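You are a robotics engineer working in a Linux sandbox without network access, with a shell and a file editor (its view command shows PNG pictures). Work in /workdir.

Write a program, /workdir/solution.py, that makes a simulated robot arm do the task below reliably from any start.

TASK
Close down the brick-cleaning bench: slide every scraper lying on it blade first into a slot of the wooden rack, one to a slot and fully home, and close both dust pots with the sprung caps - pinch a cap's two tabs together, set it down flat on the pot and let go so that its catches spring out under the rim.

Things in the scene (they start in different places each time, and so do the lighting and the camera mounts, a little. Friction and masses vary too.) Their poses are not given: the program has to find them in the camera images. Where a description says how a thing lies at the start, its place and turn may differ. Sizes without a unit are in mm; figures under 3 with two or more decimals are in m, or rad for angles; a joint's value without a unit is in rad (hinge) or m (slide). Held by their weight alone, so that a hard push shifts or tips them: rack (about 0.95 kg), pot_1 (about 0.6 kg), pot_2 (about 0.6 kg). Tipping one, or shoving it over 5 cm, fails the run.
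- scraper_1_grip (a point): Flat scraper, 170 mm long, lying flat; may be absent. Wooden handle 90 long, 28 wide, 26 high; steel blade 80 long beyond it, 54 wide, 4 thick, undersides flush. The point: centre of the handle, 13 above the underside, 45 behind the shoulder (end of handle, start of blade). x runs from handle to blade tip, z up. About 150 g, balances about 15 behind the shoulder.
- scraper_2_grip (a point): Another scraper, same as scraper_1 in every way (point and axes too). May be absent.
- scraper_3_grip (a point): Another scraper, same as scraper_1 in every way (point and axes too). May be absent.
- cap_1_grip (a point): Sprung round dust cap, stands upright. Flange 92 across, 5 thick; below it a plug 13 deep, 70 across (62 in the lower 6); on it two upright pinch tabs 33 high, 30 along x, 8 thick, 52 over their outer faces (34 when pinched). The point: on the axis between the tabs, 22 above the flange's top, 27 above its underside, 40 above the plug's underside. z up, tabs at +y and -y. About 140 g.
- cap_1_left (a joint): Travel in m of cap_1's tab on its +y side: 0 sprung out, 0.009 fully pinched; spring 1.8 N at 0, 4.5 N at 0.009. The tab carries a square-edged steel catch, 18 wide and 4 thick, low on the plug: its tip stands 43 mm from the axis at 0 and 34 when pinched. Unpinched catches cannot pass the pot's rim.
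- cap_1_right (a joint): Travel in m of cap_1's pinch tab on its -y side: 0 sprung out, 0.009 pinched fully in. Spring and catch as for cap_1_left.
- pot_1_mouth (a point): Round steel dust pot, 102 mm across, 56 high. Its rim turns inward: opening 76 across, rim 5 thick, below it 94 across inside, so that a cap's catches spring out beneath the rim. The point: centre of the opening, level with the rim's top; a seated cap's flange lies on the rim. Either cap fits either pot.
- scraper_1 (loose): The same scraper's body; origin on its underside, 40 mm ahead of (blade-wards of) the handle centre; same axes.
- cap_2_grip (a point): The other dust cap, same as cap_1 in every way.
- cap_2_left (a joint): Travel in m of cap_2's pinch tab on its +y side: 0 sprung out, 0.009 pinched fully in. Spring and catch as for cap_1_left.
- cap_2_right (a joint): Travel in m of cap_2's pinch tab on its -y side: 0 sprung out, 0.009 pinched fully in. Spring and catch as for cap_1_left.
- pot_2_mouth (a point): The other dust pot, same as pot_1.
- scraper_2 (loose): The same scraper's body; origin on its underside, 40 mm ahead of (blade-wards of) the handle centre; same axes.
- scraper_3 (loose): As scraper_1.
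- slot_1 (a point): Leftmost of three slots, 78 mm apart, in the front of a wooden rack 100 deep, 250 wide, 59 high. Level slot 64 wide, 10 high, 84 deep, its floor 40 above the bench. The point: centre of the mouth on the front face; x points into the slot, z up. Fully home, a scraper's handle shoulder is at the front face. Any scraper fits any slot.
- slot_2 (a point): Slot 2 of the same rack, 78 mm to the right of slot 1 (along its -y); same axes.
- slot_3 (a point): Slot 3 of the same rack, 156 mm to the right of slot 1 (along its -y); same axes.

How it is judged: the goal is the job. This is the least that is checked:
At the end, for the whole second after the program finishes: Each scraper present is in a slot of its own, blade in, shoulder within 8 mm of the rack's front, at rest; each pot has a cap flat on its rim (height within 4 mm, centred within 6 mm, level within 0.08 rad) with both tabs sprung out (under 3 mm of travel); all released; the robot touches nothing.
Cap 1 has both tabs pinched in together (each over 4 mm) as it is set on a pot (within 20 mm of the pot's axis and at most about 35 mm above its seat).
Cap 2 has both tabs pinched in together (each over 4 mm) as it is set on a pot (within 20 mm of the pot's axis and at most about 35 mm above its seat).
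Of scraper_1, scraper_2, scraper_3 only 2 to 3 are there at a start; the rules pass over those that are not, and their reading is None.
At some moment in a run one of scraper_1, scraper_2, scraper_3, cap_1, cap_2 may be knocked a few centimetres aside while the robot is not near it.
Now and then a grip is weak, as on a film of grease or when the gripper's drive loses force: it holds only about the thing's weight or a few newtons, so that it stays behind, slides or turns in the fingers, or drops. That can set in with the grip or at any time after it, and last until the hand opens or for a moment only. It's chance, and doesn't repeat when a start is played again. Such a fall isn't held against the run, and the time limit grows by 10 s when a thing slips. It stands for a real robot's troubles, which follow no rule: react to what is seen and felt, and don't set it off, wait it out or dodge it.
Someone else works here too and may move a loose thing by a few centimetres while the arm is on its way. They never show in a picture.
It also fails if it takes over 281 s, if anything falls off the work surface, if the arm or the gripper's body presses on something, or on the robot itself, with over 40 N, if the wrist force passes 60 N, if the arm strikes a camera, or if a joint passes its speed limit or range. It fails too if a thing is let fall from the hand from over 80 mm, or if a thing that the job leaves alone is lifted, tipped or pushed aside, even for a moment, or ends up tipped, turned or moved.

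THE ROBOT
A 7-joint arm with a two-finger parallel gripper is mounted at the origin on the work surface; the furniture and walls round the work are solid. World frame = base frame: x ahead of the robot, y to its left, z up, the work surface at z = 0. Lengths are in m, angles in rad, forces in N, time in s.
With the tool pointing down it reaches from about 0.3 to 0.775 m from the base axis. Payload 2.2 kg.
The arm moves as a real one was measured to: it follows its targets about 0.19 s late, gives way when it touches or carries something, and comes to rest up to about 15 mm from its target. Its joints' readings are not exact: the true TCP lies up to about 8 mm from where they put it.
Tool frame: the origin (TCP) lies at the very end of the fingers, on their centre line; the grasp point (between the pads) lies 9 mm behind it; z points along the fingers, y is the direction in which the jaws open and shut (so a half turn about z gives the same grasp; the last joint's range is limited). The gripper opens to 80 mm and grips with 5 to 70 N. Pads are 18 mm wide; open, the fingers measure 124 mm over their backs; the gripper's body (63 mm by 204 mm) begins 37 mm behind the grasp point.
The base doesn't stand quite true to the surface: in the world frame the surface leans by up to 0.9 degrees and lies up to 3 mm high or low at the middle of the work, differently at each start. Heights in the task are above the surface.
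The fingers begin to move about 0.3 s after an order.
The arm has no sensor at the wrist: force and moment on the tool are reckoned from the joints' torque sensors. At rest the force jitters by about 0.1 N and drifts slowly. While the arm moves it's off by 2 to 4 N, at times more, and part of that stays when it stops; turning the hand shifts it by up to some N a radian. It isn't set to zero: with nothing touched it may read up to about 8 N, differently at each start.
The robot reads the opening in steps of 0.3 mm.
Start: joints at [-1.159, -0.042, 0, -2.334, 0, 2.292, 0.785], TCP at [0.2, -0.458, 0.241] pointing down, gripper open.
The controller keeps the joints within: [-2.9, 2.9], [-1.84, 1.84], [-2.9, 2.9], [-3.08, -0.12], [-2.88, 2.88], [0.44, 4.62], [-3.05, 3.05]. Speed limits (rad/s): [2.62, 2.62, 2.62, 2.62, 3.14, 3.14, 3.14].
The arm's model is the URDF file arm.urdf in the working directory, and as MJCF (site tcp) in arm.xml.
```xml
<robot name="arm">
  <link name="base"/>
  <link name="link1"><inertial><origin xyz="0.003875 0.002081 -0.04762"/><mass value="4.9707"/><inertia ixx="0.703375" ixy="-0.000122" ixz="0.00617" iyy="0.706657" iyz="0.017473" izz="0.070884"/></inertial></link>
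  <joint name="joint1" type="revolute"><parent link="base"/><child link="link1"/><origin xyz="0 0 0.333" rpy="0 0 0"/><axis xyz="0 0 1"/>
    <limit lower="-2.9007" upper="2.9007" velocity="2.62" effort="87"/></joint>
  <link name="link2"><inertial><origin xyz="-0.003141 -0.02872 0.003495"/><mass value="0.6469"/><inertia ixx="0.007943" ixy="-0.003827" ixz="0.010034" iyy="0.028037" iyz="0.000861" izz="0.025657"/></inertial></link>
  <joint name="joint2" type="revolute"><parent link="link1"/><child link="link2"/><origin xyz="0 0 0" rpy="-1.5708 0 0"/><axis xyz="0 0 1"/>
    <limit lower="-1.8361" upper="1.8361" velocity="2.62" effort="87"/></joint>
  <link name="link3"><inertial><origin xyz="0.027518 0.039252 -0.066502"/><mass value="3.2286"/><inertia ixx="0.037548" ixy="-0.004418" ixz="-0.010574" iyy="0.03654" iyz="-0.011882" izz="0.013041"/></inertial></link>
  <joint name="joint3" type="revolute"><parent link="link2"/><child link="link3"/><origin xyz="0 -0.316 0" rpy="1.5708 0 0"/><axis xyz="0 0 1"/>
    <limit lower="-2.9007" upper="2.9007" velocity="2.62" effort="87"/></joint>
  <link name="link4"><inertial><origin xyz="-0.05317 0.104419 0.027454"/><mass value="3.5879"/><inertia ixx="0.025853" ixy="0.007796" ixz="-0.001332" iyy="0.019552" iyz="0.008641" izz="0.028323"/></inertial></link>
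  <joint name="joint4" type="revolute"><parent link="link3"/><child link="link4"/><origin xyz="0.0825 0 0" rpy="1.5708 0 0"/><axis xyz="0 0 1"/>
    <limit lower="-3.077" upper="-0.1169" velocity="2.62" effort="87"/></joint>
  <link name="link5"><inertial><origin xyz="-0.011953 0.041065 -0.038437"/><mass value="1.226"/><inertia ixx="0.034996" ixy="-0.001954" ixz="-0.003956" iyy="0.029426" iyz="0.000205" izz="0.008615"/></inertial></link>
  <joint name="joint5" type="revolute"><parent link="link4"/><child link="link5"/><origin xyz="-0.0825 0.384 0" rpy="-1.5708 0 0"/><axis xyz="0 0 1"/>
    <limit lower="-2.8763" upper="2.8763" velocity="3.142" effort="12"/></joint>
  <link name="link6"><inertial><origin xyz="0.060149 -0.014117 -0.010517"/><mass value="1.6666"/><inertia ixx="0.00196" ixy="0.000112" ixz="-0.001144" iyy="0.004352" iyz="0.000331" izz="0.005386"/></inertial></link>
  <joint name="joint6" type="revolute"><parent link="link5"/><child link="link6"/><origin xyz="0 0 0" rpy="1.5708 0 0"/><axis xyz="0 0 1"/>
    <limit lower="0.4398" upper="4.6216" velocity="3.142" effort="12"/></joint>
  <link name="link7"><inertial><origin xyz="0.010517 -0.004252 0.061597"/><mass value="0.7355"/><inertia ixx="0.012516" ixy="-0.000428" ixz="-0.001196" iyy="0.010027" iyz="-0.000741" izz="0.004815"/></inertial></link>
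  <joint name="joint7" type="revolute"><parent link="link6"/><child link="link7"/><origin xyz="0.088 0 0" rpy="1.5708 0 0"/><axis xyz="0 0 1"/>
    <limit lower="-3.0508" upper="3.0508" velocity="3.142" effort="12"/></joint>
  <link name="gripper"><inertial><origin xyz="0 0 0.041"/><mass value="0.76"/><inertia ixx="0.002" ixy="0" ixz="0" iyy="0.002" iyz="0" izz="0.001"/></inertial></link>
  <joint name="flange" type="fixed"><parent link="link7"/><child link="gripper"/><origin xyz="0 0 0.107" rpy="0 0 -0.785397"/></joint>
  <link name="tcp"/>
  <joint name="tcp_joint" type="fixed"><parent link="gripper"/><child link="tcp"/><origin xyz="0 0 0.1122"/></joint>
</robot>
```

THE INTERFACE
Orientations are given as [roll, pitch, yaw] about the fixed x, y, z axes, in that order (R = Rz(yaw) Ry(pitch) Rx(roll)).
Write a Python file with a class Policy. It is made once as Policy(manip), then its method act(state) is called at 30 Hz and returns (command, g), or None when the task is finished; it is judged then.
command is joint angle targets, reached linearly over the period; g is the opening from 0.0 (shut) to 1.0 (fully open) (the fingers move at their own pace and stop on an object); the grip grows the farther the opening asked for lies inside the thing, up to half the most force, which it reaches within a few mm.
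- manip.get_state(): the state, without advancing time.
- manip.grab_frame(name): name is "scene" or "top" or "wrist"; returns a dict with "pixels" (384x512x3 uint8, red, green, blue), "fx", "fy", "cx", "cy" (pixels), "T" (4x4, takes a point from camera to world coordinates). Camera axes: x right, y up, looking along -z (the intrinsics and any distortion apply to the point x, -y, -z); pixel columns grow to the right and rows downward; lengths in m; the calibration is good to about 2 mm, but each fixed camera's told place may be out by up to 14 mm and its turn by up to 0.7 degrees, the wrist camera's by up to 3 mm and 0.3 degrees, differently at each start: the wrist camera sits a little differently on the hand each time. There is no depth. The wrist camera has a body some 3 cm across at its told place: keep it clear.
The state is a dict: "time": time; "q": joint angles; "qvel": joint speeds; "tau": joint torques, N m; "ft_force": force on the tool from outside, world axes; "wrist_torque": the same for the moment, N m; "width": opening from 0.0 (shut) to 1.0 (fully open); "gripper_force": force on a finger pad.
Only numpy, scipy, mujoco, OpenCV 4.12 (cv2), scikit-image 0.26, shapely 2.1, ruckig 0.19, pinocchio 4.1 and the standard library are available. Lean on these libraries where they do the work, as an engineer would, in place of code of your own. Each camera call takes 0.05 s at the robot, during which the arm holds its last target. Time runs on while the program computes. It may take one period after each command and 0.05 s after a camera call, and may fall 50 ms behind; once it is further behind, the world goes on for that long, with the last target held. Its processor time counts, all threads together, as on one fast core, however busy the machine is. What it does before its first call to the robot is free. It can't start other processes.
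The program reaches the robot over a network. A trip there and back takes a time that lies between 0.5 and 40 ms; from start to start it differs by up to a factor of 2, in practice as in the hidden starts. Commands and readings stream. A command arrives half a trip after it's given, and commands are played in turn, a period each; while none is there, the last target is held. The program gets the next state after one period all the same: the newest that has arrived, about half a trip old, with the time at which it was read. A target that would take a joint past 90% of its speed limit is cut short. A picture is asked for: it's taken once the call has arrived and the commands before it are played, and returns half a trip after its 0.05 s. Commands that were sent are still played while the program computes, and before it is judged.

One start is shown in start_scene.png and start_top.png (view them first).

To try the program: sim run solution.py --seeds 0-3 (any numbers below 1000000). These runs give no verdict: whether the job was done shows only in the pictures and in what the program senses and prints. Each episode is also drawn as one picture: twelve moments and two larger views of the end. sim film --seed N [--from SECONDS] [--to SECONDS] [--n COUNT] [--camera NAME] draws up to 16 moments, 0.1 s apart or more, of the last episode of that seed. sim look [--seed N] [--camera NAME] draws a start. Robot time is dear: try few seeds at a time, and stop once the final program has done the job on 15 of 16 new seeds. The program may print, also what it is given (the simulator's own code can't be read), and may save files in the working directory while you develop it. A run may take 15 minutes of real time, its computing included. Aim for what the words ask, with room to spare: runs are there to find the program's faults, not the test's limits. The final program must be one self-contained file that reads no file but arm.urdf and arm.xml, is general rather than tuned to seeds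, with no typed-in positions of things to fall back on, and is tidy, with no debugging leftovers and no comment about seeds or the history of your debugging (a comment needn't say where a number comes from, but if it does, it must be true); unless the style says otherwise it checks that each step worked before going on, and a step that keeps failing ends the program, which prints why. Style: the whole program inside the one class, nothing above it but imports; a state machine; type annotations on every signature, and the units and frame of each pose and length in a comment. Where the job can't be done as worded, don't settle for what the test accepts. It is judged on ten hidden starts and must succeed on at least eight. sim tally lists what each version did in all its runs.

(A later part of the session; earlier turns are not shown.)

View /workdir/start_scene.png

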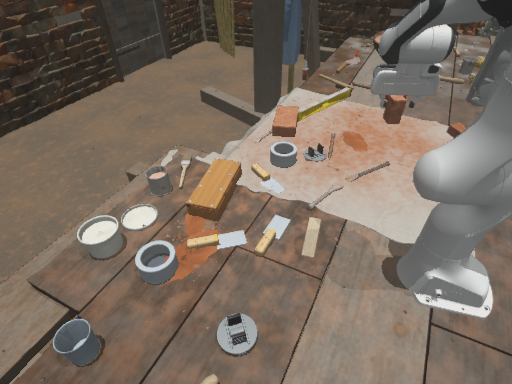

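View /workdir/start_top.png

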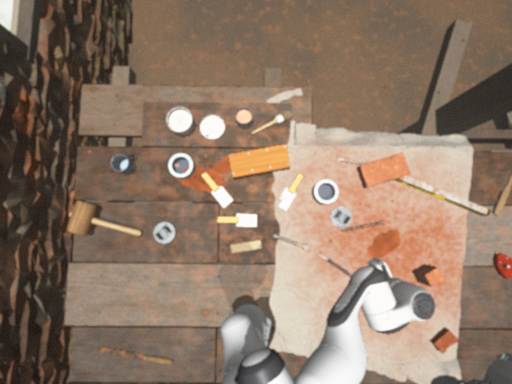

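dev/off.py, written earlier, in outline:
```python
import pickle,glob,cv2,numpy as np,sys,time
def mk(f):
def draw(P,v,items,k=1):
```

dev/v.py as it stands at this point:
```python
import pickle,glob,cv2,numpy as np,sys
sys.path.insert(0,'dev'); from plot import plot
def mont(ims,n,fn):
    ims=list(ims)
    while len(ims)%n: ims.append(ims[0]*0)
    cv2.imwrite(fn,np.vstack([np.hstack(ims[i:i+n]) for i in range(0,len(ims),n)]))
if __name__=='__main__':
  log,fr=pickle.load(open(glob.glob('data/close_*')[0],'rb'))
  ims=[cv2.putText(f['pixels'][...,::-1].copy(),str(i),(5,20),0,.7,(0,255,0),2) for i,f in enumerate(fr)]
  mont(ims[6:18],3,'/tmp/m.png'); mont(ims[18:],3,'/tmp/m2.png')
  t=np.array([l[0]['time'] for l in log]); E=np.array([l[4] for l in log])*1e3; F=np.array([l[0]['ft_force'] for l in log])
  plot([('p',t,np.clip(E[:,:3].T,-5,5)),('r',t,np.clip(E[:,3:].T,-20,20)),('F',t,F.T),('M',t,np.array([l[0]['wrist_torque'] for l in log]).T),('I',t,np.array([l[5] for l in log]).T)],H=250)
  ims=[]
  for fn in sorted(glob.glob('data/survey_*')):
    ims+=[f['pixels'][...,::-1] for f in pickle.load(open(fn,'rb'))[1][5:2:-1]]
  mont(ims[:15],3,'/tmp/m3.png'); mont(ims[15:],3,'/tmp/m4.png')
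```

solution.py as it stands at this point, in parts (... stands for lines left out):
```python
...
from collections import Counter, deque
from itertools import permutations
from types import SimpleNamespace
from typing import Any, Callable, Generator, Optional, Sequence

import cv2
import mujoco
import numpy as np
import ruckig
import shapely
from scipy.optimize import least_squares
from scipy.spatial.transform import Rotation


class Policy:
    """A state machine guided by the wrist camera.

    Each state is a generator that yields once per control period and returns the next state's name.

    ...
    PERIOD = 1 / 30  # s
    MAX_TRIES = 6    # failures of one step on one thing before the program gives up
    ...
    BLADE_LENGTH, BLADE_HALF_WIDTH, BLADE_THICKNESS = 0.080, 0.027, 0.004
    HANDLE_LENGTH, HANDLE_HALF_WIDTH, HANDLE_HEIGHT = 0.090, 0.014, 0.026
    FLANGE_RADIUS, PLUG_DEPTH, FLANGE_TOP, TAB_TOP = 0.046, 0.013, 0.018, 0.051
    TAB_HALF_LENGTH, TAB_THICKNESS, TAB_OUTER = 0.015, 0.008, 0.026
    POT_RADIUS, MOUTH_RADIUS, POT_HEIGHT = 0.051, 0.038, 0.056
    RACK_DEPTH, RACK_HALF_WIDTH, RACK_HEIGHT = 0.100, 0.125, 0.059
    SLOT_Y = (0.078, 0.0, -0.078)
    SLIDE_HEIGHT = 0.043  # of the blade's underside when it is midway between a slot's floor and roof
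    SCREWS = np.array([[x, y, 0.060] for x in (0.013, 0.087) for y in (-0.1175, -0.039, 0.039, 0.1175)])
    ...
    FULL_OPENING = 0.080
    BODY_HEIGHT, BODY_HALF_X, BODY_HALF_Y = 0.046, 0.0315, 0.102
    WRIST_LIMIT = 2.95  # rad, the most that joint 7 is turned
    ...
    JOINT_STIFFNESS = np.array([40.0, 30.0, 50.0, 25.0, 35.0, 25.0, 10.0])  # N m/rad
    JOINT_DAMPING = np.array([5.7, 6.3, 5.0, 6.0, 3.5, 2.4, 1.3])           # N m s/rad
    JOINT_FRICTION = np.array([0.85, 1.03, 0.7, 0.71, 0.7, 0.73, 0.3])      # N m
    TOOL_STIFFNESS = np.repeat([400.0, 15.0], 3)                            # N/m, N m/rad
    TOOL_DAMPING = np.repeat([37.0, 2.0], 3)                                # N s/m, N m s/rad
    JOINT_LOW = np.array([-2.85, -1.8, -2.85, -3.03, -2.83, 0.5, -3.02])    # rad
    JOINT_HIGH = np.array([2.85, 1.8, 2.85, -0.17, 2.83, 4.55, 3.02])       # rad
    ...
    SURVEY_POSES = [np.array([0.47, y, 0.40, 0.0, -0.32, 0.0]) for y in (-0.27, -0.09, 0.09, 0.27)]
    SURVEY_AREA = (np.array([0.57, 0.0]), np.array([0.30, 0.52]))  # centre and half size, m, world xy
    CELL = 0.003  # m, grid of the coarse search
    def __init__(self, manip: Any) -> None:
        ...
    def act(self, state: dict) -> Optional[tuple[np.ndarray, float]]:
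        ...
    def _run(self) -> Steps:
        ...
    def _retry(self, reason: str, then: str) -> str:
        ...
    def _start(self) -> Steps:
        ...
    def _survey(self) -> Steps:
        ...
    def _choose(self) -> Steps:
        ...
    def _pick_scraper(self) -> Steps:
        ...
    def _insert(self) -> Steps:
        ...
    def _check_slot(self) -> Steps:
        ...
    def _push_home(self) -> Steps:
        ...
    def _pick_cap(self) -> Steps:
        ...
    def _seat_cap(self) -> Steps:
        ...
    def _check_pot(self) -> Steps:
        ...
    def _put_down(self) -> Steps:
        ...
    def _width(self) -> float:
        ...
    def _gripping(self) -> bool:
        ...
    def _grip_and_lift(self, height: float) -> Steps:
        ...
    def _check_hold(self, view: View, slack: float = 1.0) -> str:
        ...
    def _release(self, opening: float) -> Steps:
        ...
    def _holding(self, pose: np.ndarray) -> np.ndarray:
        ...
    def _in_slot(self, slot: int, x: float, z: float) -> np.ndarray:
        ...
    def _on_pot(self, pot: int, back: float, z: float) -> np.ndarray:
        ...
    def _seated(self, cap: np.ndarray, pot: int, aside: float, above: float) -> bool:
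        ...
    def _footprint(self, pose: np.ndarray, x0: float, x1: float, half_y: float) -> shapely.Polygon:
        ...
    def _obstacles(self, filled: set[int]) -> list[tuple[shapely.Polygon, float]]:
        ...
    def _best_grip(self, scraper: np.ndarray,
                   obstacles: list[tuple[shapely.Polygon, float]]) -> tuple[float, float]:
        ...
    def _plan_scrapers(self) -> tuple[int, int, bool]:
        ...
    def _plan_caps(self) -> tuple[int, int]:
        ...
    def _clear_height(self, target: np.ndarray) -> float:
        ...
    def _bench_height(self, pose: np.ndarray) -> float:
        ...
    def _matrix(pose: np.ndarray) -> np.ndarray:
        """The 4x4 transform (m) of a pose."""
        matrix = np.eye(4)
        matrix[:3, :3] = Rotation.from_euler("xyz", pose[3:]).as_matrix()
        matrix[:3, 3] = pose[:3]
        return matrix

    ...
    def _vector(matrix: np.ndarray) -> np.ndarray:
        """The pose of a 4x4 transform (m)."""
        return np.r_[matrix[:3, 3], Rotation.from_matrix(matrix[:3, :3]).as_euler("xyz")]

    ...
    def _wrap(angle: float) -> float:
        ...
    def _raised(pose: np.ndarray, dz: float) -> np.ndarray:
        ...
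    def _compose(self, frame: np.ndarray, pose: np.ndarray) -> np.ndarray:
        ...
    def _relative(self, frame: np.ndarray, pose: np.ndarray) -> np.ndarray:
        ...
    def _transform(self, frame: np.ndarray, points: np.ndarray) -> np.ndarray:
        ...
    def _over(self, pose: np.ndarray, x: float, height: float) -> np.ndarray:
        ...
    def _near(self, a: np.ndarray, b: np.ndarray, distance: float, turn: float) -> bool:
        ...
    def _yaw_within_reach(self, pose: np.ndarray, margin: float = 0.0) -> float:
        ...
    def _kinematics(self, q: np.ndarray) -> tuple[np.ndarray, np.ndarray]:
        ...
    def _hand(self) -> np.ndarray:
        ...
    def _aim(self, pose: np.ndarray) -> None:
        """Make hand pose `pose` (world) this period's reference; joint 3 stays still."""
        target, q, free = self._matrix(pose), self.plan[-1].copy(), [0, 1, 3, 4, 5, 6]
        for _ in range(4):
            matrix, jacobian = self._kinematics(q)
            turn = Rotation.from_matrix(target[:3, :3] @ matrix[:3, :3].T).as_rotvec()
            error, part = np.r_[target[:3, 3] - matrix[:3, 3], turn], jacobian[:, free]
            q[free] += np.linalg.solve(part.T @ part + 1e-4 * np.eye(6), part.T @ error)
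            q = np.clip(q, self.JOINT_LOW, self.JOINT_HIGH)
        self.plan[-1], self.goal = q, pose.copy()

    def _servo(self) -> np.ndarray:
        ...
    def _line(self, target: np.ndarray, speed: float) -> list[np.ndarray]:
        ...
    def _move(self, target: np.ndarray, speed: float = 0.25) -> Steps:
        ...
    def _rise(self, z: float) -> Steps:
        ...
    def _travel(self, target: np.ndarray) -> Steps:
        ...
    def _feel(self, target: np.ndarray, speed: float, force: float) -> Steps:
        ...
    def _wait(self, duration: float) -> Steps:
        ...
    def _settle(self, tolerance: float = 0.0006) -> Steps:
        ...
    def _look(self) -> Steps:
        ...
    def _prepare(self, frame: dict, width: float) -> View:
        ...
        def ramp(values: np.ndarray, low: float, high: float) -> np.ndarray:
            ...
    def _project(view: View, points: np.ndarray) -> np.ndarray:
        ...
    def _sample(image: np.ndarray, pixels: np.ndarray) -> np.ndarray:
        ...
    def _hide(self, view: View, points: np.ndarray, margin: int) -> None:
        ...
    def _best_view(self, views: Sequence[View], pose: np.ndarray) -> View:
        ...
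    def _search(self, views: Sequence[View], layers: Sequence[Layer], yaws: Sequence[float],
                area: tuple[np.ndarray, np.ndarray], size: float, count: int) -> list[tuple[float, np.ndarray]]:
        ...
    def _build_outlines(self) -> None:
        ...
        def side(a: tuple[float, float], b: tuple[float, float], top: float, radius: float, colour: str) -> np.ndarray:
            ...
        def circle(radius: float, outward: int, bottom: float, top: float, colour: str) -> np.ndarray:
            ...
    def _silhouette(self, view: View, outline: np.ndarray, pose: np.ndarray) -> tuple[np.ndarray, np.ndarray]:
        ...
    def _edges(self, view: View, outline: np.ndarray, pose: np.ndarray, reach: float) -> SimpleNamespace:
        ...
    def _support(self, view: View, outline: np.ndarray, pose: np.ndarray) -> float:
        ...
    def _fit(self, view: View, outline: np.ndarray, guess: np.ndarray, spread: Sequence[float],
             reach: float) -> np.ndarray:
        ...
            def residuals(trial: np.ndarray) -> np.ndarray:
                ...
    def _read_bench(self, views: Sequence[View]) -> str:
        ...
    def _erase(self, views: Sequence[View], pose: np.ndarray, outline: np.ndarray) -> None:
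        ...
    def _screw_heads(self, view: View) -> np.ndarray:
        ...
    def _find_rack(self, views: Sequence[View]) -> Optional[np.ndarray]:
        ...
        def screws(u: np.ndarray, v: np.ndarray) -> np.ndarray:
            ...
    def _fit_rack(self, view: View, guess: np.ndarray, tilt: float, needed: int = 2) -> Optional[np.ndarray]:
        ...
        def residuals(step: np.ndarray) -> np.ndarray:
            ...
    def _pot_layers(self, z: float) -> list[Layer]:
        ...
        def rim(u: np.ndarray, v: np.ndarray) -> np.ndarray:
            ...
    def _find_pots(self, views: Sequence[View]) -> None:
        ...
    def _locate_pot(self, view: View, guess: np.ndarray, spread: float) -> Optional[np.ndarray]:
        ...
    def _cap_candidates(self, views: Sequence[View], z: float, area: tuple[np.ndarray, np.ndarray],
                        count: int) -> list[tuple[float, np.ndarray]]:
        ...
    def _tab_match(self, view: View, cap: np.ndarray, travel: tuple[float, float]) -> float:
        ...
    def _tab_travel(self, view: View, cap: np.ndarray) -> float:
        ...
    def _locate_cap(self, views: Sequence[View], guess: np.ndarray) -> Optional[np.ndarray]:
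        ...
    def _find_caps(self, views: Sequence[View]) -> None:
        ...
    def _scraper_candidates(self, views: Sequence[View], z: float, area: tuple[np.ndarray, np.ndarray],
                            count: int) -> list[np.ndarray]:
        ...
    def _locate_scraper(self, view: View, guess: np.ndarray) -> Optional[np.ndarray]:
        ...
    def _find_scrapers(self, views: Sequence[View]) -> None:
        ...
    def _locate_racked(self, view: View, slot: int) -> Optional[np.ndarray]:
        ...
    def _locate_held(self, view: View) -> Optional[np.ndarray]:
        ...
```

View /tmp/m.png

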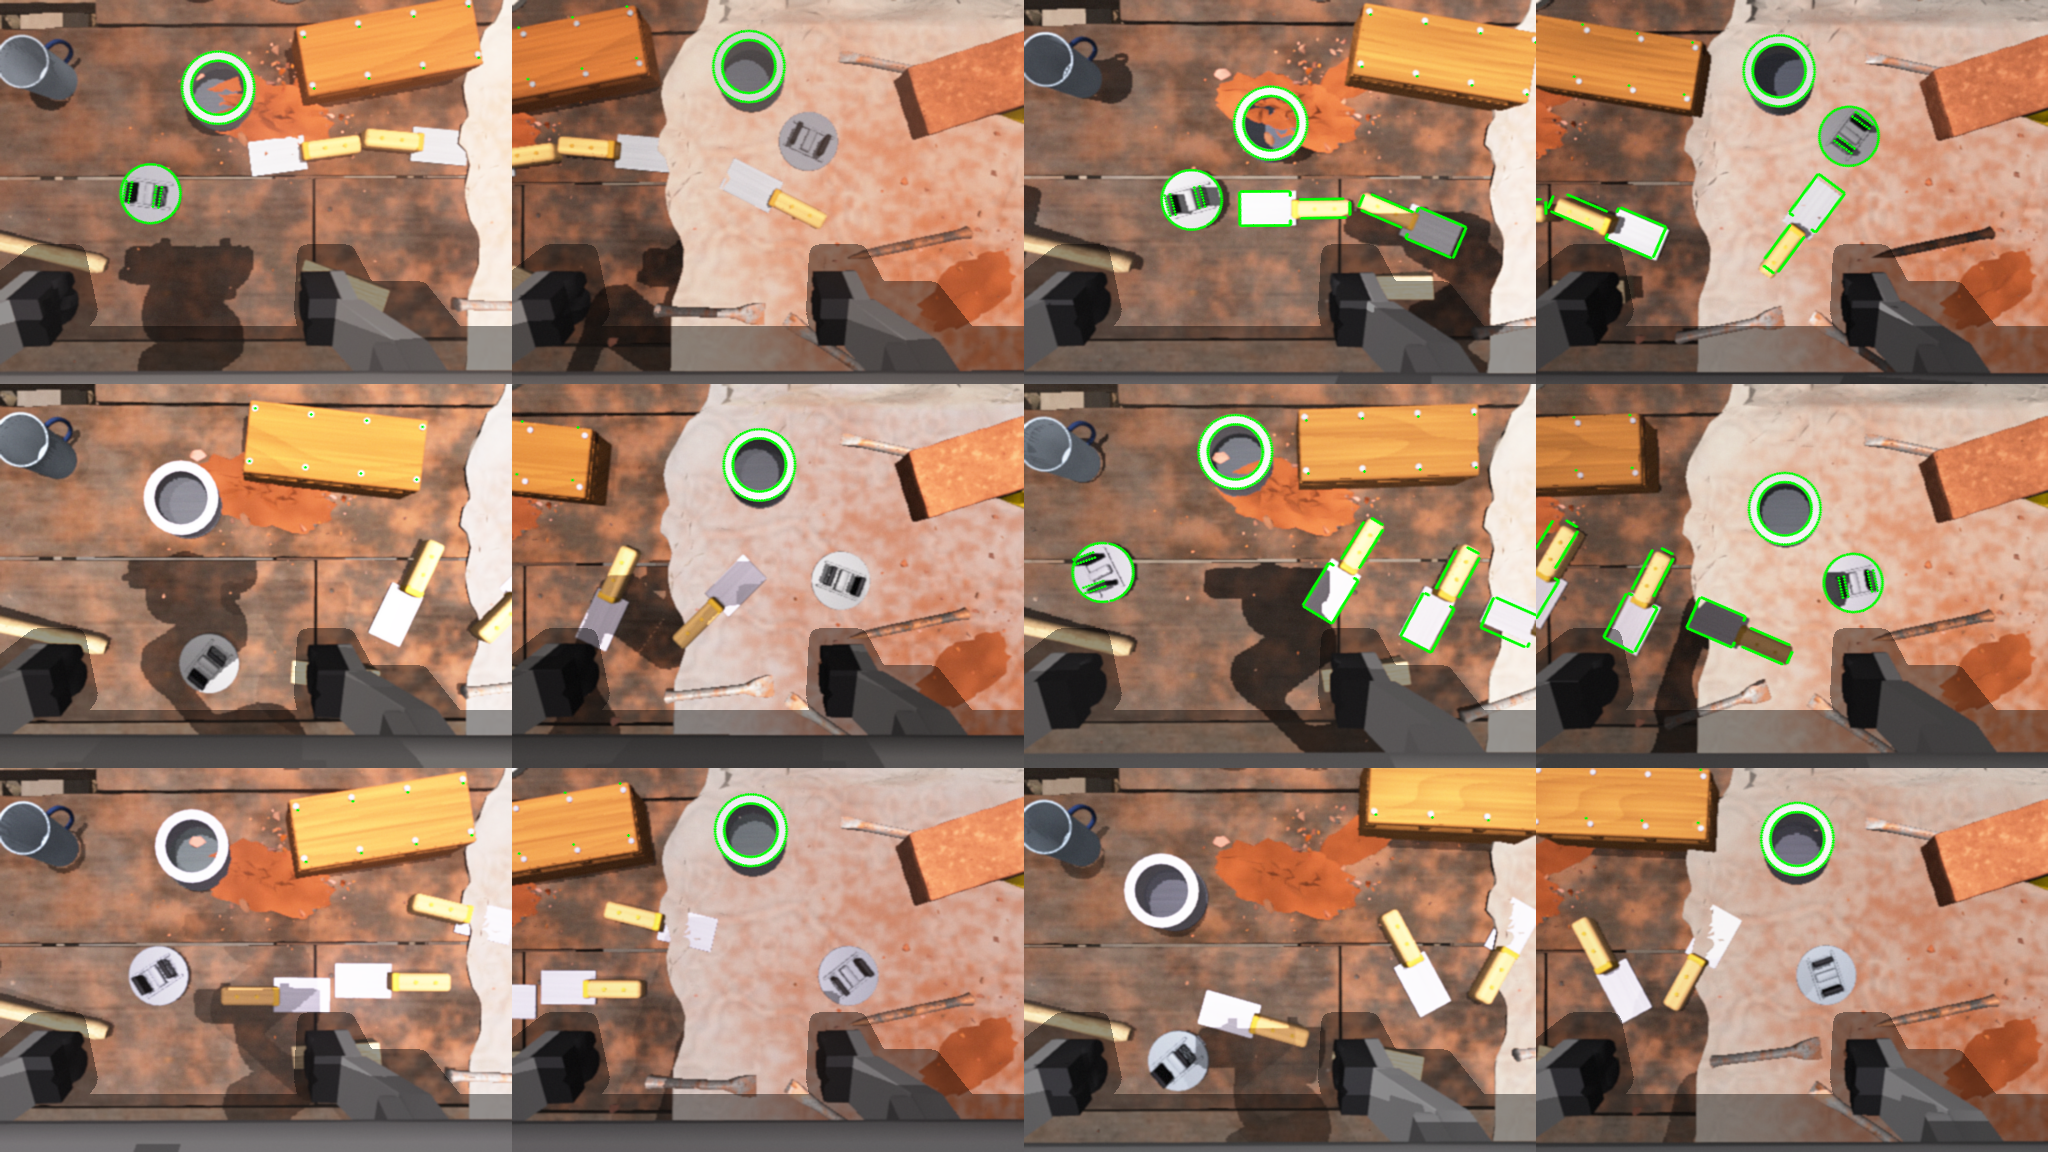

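```bash
cd /workdir; python - <<'EOF'
s=open('solution.py').read()
s=s.replace('''        matrix = np.eye(4)
        matrix[:3, :3] = Rotation.from_euler("xyz", pose[3:]).as_matrix()
        matrix[:3, 3] = pose[:3]
        return matrix
''','''        matrix = np.eye(4)
        matrix[:3, :3] = pinocchio.rpy.rpyToMatrix(*map(float, pose[3:]))
        matrix[:3, 3] = pose[:3]
        return matrix
''').replace('''Rotation.from_matrix(matrix[:3, :3]).as_euler("xyz")''','pinocchio.rpy.matrixToRpy(matrix[:3, :3].copy())')
s=s.replace("Rotation.from_matrix(target[:3, :3] @ matrix[:3, :3].T).as_rotvec()","pinocchio.log3(target[:3, :3] @ matrix[:3, :3].T)").replace("from scipy.spatial.transform import Rotation\n","").replace("import ruckig","import pinocchio\nimport ruckig")
open('solution.py','w').write(s)
EOF
cat > dev/off2.py <<'EOF'
from off import *
fr=pickle.load(open(glob.glob('data/close_*')[0],'rb'))[1]; P=mk(fr[2]); V=lambda i:P._prepare(fr[i],fr[i]['st']['width']*.08); ims=[]
g=np.array([.478,-.274,0,0,0,1.16])
for i in (12,13,14,15):
    v=V(i); t=time.time(); p=P._locate_scraper(v,g) if i<14 else P._fit(v,P.scraper_outline,p,(.01,.01,.005,.003,.005,.1),.008); print(i,p,time.time()-t,P._support(v,P.blade_outline,p),P._support(v,P.handle_outline,p),P._relative(v.hand,p))
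    if i in(12,13): ims.append(draw(P,v,[(P.scraper_outline,p)],2))
P.held=P._relative(v.hand,p)
for i in range(15,20):
    v=V(i); h=P._locate_held(v); print(i,h,P._compose(v.hand,h))
    if i==17: ims.append(draw(P,v,[(P.scraper_outline,P._compose(v.hand,h))],2))
g=np.array([.566,-.334,0,0,0,-.4])
for i in (20,21):
    v=V(i); t=time.time(); p=P._locate_cap([v],g); print(i,p,time.time()-t,P._tab_travel(v,p))
    ims.append(draw(P,v,[(P.flange_outline,p),('tab',p)],2))
P.held=P._relative(v.hand,p); P.kind='cap'
for i in range(22,28):
    v=V(i); P.sensed=fr[i]['st']; print(i,P._check_hold(v),P.held)
    if i>23: 
        pot=P._locate_pot(v,np.array([.66,-.243,.056,0,0,0]) if i<26 else pot,.02 if i<26 else .002); print('  pot',pot,P._support(v,P.pot_outline,pot))
    if i==24: ims.append(draw(P,v,[(P.pot_outline,pot),(P.flange_outline,P._compose(v.hand,P.held))],2))
v=V(29); p=P._locate_cap([v],pot-[0,0,.013,0,0,0]); print(p,P._tab_travel(v,p))
mont(ims,2,'/tmp/m.png')
EOF
PYTHONPATH=dev python dev/off2.py
```

View /tmp/m.png

```text
Traceback (most recent call last):
  File "/workdir/dev/off2.py", line 1, in <module>
    from off import *
  File "/workdir/dev/off.py", line 1, in <module>
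    import pickle,glob,cv2,numpy as np,sys,time
ModuleNotFoundError: No module named 'cv2'
```

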